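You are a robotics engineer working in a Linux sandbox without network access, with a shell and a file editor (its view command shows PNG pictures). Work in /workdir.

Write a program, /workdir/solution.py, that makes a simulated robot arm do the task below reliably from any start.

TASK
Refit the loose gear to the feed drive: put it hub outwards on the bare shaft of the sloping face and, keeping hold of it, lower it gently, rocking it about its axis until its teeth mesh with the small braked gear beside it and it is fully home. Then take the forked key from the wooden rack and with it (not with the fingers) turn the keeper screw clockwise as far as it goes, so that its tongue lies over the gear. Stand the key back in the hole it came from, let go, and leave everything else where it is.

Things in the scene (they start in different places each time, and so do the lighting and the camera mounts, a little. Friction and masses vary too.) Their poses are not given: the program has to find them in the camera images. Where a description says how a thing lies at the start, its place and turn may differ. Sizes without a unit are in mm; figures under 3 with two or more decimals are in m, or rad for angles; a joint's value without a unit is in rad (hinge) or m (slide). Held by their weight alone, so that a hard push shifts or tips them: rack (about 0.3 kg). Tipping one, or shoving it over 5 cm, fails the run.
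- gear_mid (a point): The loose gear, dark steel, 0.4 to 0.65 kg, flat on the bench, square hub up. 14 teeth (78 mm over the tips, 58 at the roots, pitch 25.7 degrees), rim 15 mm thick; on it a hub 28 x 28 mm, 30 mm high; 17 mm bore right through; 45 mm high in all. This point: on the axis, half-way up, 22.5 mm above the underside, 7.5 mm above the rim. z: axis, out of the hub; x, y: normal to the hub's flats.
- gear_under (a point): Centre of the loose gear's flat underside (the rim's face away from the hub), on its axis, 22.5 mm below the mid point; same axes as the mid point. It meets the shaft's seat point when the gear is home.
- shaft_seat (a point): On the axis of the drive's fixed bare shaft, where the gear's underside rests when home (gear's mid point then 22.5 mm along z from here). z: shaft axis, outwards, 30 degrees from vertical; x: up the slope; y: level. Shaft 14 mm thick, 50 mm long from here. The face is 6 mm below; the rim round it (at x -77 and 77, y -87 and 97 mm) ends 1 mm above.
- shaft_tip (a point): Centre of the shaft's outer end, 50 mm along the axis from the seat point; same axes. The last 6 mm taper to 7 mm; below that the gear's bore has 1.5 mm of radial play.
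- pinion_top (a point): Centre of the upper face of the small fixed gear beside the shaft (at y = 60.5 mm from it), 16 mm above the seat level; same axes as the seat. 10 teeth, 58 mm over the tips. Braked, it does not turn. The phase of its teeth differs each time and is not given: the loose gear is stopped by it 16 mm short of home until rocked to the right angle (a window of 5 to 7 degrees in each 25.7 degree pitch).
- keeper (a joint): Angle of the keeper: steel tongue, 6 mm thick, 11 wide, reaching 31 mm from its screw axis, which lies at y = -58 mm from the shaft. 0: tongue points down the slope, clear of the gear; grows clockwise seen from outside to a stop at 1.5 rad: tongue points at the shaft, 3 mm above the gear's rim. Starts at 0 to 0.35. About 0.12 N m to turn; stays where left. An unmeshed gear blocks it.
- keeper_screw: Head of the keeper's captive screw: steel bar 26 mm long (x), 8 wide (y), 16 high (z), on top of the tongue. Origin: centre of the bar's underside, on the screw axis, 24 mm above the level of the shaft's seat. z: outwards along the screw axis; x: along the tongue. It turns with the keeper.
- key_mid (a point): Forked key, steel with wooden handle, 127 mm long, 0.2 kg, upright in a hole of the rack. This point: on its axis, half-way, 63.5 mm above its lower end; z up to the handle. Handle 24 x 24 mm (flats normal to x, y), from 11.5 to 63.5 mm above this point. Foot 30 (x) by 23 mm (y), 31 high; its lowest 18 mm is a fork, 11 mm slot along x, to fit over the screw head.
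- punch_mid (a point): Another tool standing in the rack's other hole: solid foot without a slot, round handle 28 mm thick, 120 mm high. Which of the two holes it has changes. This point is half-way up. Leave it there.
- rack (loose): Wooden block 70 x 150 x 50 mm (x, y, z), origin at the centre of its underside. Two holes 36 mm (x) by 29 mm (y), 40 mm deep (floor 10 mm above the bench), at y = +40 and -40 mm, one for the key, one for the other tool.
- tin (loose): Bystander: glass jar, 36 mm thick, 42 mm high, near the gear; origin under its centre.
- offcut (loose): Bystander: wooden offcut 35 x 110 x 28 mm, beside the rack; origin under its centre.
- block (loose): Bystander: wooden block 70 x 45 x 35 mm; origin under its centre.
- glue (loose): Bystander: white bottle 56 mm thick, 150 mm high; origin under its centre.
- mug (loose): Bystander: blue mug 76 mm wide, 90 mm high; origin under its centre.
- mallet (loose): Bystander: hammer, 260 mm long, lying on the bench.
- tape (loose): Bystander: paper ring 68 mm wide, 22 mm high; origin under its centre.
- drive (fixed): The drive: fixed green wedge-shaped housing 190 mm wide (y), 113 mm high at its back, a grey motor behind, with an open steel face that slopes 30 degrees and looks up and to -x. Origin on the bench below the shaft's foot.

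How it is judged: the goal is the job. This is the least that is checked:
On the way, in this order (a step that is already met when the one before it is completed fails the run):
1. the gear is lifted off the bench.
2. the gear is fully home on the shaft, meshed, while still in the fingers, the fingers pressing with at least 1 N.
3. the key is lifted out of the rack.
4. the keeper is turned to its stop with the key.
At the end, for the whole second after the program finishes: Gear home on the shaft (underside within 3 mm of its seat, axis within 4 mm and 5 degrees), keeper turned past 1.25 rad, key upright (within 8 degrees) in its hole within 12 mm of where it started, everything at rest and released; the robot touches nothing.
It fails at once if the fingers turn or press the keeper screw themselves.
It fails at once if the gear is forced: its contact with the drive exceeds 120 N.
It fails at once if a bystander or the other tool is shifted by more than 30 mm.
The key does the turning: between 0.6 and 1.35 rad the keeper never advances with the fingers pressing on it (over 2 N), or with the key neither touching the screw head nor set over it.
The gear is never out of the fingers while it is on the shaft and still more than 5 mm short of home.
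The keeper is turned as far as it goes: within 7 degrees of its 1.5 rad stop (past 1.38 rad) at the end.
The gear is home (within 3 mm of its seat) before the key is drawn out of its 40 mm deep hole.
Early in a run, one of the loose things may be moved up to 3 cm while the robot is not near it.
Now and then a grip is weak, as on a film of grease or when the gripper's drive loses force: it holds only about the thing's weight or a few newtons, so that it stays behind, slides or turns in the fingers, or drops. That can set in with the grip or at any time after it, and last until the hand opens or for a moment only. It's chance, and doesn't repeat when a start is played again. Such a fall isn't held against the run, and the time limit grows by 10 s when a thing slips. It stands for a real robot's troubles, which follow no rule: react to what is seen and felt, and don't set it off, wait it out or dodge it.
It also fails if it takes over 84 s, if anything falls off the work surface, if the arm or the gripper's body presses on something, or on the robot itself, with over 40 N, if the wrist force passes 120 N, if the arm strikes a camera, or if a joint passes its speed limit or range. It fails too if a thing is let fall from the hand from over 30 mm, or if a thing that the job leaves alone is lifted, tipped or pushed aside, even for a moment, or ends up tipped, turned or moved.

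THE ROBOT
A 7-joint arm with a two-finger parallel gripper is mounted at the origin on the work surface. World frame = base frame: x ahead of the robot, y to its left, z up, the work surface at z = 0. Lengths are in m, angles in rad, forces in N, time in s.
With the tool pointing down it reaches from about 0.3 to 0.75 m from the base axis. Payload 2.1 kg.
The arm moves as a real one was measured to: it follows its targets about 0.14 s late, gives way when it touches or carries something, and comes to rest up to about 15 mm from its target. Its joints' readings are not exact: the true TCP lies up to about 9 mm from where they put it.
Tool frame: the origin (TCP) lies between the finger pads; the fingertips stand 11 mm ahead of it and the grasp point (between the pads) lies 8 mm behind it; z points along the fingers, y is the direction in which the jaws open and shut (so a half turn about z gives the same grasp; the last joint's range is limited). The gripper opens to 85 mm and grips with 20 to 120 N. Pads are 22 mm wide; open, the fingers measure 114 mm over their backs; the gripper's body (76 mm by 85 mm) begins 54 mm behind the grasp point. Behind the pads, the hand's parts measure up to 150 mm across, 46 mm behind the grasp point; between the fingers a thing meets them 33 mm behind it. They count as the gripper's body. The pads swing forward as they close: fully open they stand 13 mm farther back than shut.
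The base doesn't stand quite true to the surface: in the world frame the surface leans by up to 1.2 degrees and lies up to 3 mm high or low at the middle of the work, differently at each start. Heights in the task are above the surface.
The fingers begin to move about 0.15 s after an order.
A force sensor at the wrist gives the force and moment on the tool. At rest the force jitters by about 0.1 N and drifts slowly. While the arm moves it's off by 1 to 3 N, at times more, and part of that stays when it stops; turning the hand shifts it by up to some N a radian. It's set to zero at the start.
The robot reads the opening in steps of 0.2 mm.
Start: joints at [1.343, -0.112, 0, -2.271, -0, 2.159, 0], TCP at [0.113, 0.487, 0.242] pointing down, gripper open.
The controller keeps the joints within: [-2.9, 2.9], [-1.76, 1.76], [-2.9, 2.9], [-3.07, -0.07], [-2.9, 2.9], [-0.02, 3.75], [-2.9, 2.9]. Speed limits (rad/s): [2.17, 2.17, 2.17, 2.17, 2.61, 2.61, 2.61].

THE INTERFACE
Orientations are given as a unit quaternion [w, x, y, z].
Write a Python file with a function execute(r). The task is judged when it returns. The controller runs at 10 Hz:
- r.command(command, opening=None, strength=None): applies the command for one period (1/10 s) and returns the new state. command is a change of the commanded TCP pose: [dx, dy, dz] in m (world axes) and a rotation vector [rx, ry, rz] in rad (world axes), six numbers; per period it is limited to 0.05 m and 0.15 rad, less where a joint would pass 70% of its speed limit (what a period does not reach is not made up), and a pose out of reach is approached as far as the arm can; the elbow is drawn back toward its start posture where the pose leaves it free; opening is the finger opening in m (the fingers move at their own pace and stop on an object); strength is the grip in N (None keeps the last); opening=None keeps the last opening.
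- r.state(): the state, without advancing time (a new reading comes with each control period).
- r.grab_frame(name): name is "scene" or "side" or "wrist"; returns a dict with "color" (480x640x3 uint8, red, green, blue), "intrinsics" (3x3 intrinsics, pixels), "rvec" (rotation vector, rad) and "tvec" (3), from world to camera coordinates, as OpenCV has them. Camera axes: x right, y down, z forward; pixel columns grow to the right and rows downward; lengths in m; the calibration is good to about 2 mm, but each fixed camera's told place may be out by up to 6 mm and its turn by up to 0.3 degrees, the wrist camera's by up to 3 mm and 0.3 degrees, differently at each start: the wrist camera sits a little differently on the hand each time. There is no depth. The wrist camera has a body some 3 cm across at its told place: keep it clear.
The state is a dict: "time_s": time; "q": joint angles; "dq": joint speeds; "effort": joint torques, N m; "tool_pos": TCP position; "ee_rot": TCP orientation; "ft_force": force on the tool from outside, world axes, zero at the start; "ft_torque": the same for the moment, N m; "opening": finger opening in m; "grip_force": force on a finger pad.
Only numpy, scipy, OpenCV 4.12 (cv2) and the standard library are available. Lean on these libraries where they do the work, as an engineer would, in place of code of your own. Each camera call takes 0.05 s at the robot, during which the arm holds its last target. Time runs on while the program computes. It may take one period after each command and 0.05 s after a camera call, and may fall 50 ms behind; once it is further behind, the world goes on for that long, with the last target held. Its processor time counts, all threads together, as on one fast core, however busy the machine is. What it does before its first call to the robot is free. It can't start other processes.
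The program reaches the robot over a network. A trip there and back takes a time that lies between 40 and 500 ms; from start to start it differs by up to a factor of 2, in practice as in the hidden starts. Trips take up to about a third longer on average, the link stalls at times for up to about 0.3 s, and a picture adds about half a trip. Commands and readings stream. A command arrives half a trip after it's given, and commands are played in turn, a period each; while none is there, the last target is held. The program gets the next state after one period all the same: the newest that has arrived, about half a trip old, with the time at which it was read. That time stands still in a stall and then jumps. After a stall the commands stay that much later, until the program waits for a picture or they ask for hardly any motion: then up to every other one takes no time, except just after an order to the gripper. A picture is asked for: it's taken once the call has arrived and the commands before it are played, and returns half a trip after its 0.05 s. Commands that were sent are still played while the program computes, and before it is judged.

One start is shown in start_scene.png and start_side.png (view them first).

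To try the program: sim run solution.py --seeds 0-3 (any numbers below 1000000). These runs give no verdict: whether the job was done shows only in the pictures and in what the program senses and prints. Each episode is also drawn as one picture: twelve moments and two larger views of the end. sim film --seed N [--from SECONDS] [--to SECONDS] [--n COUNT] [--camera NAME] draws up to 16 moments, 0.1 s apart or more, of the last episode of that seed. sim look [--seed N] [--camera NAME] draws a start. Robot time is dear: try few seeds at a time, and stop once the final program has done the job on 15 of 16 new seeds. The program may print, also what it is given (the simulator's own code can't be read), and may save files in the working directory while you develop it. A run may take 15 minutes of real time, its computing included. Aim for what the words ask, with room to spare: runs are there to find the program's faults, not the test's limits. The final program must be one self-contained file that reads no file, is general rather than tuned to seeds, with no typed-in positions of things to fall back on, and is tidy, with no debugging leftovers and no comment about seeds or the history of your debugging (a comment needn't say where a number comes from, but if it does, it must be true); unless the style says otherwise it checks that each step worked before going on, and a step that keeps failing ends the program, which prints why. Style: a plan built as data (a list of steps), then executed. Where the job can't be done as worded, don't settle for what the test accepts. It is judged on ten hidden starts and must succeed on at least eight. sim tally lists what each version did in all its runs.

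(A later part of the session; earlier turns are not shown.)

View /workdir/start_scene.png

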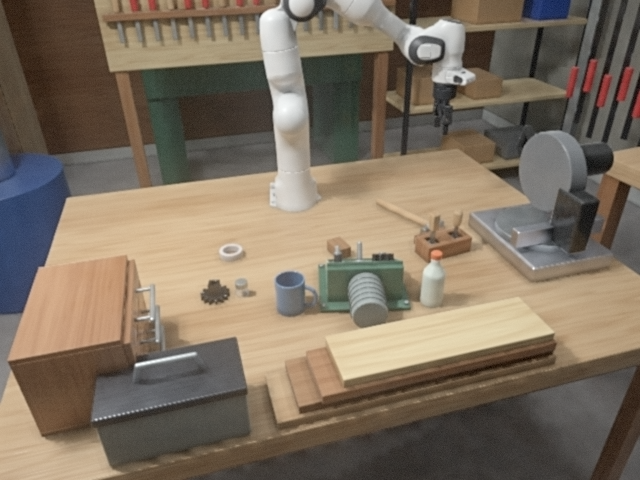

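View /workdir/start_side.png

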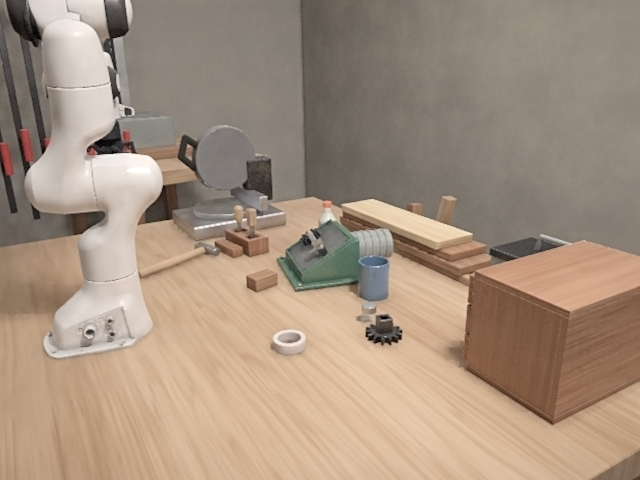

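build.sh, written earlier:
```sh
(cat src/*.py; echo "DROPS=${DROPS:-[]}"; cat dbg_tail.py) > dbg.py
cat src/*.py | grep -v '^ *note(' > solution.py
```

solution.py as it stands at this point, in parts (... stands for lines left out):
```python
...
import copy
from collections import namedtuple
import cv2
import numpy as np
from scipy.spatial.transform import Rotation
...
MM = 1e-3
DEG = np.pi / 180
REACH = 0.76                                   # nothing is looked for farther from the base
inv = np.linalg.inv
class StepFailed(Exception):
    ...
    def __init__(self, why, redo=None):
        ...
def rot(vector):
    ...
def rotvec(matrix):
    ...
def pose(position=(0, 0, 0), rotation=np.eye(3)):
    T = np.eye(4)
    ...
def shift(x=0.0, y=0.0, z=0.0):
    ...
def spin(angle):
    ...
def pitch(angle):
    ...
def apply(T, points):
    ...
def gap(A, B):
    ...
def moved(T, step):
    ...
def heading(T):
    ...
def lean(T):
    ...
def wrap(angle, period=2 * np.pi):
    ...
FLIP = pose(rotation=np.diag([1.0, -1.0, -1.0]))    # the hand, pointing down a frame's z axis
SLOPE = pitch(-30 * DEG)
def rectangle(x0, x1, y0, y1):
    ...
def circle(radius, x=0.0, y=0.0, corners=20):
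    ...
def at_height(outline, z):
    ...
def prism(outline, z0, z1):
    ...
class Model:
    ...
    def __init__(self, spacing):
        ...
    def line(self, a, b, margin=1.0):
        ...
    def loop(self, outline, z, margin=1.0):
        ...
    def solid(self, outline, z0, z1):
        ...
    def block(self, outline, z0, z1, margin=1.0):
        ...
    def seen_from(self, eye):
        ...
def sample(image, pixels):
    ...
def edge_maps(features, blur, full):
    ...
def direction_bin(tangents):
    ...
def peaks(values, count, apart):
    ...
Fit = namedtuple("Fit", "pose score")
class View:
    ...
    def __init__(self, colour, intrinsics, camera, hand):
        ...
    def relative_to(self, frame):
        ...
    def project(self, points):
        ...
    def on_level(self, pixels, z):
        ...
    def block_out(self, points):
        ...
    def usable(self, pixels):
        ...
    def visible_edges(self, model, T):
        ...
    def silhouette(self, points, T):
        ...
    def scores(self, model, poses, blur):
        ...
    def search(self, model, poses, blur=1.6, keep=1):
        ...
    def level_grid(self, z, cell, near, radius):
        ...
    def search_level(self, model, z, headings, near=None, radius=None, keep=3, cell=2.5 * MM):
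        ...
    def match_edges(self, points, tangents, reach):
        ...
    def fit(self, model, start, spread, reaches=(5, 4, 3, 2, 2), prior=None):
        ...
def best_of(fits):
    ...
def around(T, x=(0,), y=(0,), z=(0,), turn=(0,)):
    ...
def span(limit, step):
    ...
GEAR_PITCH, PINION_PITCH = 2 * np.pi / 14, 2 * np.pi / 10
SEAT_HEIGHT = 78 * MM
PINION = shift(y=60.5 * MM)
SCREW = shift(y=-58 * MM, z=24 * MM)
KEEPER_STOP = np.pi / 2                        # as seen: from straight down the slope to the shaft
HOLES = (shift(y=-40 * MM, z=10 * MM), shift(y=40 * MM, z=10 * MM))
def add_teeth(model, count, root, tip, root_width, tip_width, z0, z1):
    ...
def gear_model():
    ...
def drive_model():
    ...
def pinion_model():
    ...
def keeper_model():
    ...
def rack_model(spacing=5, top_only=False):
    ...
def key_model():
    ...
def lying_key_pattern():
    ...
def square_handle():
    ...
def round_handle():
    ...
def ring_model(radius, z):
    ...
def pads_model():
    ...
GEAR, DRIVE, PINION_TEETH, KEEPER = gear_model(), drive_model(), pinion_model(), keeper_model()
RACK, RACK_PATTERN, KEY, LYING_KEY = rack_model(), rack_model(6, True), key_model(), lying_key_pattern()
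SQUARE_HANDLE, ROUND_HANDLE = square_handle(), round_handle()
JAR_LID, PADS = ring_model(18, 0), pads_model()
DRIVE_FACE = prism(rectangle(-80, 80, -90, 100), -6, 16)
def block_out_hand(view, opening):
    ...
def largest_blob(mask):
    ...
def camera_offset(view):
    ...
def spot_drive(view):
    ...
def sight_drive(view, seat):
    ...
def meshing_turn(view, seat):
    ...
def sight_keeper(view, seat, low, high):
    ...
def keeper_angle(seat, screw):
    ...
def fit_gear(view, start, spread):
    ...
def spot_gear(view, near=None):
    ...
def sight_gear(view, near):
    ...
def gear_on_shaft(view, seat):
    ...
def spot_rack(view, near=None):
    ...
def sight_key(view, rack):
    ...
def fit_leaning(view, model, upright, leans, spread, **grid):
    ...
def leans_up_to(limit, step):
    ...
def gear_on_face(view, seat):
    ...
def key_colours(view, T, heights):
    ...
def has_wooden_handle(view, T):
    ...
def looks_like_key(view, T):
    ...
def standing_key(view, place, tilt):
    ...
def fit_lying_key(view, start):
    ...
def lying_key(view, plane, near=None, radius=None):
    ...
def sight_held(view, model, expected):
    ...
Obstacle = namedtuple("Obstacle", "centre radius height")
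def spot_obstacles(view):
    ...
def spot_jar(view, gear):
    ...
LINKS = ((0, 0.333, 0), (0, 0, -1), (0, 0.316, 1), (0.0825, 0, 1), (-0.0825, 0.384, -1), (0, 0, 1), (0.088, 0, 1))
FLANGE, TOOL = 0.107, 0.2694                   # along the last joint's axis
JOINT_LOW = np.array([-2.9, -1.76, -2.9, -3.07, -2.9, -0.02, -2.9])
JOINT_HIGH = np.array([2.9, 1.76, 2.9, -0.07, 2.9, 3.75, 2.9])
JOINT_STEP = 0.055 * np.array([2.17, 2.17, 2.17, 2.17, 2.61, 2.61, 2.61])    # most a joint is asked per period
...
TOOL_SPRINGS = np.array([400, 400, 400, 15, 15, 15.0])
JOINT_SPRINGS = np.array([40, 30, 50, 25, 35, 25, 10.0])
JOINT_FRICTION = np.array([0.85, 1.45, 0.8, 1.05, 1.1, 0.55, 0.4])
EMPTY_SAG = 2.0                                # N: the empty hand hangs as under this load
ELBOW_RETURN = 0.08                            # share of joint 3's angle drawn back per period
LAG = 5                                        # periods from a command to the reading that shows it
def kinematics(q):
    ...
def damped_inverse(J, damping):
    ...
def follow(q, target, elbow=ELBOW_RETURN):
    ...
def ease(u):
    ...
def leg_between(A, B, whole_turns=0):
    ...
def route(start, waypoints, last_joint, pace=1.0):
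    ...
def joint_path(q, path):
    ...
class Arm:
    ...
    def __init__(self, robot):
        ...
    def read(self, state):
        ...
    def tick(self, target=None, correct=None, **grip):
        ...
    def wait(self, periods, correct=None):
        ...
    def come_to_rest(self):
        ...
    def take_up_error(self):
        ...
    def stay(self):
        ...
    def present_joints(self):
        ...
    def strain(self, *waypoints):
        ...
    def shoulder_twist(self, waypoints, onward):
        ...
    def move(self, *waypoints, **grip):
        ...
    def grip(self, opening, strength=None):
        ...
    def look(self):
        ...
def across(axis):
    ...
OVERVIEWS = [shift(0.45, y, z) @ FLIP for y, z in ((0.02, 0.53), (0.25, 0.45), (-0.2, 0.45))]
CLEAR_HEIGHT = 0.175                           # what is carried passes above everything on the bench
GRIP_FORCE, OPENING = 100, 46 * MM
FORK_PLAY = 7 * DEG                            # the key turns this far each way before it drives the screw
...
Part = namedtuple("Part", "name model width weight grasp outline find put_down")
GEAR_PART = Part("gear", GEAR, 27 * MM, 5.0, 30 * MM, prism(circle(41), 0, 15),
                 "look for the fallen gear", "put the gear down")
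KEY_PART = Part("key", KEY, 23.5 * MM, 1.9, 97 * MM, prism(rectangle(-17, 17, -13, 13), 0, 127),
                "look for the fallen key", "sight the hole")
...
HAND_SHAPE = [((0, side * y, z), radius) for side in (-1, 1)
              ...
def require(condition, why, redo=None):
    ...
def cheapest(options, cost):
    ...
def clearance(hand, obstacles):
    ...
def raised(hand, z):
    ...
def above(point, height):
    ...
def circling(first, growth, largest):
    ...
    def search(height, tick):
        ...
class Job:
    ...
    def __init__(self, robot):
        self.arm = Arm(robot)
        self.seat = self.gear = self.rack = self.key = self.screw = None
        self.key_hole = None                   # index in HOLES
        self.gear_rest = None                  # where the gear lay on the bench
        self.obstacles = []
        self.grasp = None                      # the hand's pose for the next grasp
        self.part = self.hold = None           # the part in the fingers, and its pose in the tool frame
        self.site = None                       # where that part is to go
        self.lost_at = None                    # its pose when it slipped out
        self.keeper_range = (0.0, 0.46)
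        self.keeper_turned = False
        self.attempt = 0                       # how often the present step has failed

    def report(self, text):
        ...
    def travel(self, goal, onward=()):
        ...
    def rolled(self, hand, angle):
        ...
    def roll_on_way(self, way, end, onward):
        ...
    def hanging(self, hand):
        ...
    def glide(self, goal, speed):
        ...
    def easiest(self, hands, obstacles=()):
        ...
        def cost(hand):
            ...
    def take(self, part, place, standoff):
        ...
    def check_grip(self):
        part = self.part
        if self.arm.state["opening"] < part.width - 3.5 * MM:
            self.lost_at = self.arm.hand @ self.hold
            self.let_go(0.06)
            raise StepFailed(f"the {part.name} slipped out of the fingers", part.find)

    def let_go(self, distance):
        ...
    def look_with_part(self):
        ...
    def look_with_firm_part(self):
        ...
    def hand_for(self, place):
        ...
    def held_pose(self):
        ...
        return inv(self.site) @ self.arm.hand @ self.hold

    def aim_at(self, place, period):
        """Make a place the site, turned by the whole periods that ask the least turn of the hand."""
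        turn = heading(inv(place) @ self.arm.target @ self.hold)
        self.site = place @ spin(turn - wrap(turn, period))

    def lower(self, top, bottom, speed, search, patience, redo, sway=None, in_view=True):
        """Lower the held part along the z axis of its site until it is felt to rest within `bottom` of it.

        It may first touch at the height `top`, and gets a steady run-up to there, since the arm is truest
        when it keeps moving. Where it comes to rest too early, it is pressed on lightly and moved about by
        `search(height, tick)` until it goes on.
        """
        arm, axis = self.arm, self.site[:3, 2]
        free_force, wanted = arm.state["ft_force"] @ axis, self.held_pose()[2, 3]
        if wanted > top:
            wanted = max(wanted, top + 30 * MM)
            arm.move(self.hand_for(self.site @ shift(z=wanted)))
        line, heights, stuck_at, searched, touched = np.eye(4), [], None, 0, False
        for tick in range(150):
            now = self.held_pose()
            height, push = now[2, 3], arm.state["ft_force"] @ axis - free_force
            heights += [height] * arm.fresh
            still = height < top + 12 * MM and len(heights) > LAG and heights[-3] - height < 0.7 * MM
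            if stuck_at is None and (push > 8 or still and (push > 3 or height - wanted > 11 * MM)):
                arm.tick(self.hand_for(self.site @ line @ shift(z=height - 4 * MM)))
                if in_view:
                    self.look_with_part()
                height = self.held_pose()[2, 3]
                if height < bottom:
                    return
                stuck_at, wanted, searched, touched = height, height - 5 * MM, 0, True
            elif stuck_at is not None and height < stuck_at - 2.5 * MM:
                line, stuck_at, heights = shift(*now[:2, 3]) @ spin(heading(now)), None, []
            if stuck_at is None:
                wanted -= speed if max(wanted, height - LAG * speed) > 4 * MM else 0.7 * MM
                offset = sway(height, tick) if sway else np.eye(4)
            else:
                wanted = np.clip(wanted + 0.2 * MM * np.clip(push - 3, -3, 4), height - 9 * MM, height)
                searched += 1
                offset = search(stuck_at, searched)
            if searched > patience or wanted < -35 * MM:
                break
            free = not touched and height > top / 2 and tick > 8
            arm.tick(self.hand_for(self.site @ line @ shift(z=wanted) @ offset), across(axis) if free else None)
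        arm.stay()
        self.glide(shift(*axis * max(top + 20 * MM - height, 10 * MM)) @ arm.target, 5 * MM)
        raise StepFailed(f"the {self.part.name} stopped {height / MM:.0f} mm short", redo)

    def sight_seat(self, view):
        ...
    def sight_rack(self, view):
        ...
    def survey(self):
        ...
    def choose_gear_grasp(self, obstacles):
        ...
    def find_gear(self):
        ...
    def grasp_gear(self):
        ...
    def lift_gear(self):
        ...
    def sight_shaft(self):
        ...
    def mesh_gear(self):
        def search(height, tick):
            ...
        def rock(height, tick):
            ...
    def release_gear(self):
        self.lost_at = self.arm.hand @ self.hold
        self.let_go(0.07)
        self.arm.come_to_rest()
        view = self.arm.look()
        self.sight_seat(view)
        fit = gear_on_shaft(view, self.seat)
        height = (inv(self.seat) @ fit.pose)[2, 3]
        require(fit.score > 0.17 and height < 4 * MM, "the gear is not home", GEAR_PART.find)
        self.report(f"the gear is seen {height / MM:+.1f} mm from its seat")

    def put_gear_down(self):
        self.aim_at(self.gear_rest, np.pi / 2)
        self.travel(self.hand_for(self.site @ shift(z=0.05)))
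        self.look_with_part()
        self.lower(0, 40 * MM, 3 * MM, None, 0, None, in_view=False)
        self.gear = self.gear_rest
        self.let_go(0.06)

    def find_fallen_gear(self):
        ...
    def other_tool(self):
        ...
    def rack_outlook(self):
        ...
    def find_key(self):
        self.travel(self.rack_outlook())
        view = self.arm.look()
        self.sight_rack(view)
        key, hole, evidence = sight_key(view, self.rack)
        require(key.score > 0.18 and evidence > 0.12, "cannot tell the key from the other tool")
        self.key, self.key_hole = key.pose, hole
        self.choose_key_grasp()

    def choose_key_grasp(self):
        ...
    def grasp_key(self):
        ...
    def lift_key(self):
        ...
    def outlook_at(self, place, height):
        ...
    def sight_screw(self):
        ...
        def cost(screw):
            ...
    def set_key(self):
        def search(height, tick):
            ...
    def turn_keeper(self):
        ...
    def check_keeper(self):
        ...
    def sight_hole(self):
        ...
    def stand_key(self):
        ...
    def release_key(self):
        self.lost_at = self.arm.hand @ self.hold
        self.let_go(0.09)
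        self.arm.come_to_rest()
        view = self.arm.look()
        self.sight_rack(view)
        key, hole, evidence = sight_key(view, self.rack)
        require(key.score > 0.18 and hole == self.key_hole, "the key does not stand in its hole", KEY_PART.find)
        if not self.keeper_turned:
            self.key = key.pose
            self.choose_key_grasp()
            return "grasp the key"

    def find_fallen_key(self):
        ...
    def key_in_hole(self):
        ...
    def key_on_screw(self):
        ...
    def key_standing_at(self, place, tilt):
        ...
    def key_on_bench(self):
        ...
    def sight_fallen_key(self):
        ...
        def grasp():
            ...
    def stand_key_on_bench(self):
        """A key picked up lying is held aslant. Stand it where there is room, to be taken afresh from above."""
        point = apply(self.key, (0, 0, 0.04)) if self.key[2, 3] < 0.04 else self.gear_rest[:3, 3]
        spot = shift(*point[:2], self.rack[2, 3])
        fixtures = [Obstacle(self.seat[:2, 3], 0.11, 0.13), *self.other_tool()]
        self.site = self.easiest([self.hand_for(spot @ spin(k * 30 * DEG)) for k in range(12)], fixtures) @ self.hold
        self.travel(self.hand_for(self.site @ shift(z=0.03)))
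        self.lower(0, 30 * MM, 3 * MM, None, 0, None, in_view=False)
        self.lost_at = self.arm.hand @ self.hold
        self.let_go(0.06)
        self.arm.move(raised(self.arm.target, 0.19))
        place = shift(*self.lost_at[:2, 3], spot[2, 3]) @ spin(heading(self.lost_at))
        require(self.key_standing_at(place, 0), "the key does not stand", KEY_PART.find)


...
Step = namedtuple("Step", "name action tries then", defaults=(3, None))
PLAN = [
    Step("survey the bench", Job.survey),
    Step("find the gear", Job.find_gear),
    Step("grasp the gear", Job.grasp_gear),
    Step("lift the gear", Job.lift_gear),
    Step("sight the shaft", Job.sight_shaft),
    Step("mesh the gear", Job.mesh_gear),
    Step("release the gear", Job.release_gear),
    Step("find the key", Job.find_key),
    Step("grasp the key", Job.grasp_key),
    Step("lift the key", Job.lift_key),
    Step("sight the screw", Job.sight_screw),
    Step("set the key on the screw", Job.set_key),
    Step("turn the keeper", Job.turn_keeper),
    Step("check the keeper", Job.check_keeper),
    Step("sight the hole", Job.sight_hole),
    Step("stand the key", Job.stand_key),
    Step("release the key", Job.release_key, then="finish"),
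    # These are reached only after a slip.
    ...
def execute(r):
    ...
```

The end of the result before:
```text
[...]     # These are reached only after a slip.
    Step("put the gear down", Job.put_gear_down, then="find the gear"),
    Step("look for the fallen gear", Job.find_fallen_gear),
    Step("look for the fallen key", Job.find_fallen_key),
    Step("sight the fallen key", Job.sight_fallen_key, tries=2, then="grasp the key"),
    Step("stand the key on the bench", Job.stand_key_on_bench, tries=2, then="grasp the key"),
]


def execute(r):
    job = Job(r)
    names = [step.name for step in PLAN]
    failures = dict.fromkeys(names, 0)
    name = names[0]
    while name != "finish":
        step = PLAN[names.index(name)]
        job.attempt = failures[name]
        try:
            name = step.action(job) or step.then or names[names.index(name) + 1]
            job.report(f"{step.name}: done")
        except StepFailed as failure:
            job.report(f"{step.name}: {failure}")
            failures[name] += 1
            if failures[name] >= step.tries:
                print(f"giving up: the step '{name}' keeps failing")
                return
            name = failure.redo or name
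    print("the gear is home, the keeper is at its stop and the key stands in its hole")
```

```bash
cd /workdir && python3 - <<'P'
exec(open('ed.py').read())
sub(e,'''        key, hole, evidence = sight_key(view, self.rack)
        note("end", inv(self.rack @ HOLES[self.key_hole]) @ key.pose, key.score, evidence)''','''        key, hole, _ = sight_key(view, self.rack)
        note("end", inv(self.rack @ HOLES[self.key_hole]) @ key.pose, key.score, _)''')
sub(e,"def lower(self, top, bottom, speed, search, patience, redo, sway=None, in_view=True):","def lower(self, top, bottom, speed, search=None, patience=0, redo=None, sway=None, in_view=True):")
sub(e,"self.lower(0, 40 * MM, 3 * MM, None, 0, None, in_view=False)","self.lower(0, 40 * MM, 3 * MM, in_view=False)")
sub(e,"self.lower(0, 30 * MM, 3 * MM, None, 0, None, in_view=False)","self.lower(0, 30 * MM, 3 * MM, in_view=False)")
sub(e,"offset = search(stuck_at, searched)","offset = search(stuck_at, searched) if search else np.eye(4)")
sub(e,"        self.lost_at = self.arm.hand @ self.hold\n        self.let_go(0.06)\n        self.arm.move(raised","        self.lost_at = self.arm.hand @ self.hold\n        self.let_go(0.06)\n        self.arm.move(raised")
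sub(e,"# its pose when it slipped out","# its pose when it left the fingers")
P
sh build.sh; cat > fin.sh <<'P'
sim run solution.py --seeds $1 | tee -a final.txt | grep -v ': done$' | grep -v 'printed:'
P
sh fin.sh 200-203
```

```text
seed 200: ran (59.82 s, 3.33 s of it while the program computed)
  peaks (forces smoothed over 0.04 s; joint_speed as a share of its limit): {'wrist_N': 8.92, 'joint_speed': 0.68}
     22.3 s  the gear is seen -2.2 mm from its seat
     46.8 s  the tongue is seen +0.2 degrees from pointing at the shaft
    the gear is home, the keeper is at its stop and the key stands in its hole
seed 201: ran (53.86 s, 3.28 s of it while the program computed)
  peaks (forces smoothed over 0.04 s; joint_speed as a share of its limit): {'wrist_N': 9.62, 'joint_speed': 0.4}
     21.9 s  the gear is seen +0.7 mm from its seat
     41.6 s  the tongue is seen +0.9 degrees from pointing at the shaft
    the gear is home, the keeper is at its stop and the key stands in its hole
seed 202: ran (57.81 s, 2.95 s of it while the program computed)
  peaks (forces smoothed over 0.04 s; joint_speed as a share of its limit): {'wrist_N': 13.23, 'joint_speed': 0.45}
     23.0 s  the gear is seen -1.3 mm from its seat
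     45.1 s  the tongue is seen +1.3 degrees from pointing at the shaft
    the gear is home, the keeper is at its stop and the key stands in its hole
seed 203: ran (57.6 s, 3.46 s of it while the program computed)
  peaks (forces smoothed over 0.04 s; joint_speed as a share of its limit): {'wrist_N': 7.24, 'joint_speed': 0.49}
     23.4 s  the gear is seen +0.8 mm from its seat
     44.2 s  the tongue is seen +1.4 degrees from pointing at the shaft
    the gear is home, the keeper is at its stop and the key stands in its hole
seed 200 drawn, picture: /workdir/pics/film_56_200.png
seed 201 drawn, picture: /workdir/pics/film_56_201.png
seed 202 drawn, picture: /workdir/pics/film_56_202.png
seed 203 drawn, picture: /workdir/pics/film_56_203.png
4 run
```

View /workdir/pics/film_56_200.png

```bash
cd /workdir && sh fin.sh 204-207; sim tally | tail -2
```

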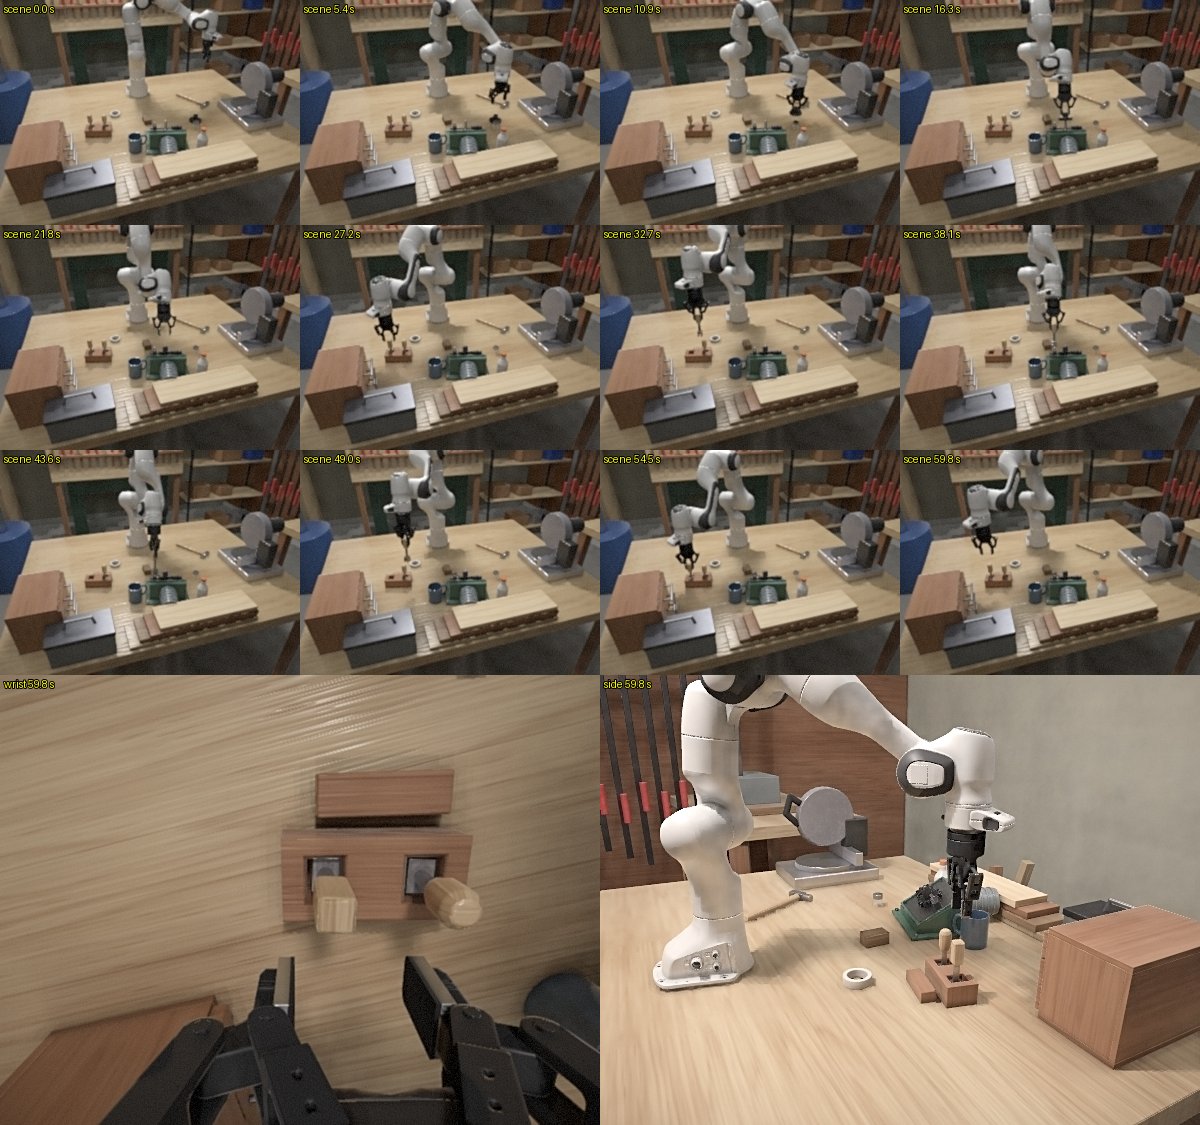

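```text
seed 204: ran (57.33 s, 2.67 s of it while the program computed)
  peaks (forces smoothed over 0.04 s; joint_speed as a share of its limit): {'wrist_N': 7.76, 'joint_speed': 0.54}
     24.9 s  the gear is seen -2.5 mm from its seat
     45.3 s  the tongue is seen -0.0 degrees from pointing at the shaft
    the gear is home, the keeper is at its stop and the key stands in its hole
seed 205: ran (56.01 s, 3.46 s of it while the program computed)
  peaks (forces smoothed over 0.04 s; joint_speed as a share of its limit): {'wrist_N': 7.02, 'joint_speed': 0.53}
     23.5 s  the gear is seen -1.8 mm from its seat
     43.9 s  the tongue is seen -0.3 degrees from pointing at the shaft
    the gear is home, the keeper is at its stop and the key stands in its hole
seed 206: ran (60.26 s, 3.77 s of it while the program computed)
  peaks (forces smoothed over 0.04 s; joint_speed as a share of its limit): {'wrist_N': 13.13, 'joint_speed': 0.44}
      2.9 s  survey the bench: cannot see the seat
      5.6 s  survey the bench: cannot see the seat
     26.6 s  the gear is seen +0.0 mm from its seat
     46.8 s  the tongue is seen +1.3 degrees from pointing at the shaft
    the gear is home, the keeper is at its stop and the key stands in its hole
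seed 207: ran (55.71 s, 2.99 s of it while the program computed)
  peaks (forces smoothed over 0.04 s; joint_speed as a share of its limit): {'wrist_N': 14.88, 'joint_speed': 0.6}
     22.9 s  the gear is seen +0.4 mm from its seat
     43.3 s  the tongue is seen -0.2 degrees from pointing at the shaft
    the gear is home, the keeper is at its stop and the key stands in its hole
seed 204 drawn, picture: /workdir/pics/film_60_204.png
seed 205 drawn, picture: /workdir/pics/film_60_205.png
seed 206 drawn, picture: /workdir/pics/film_60_206.png
seed 207 drawn, picture: /workdir/pics/film_60_207.png
4 run
version 24, dbg.py: 1 runs, on seeds 31; peak wrist force 14 N, highest fall 0 mm, largest shift of a thing to be left alone 2 mm
version 25, solution.py as it stands: 8 runs, on seeds 200-207; peak wrist force 15 N, highest fall 0 mm, largest shift of a thing to be left alone 3 mm
```

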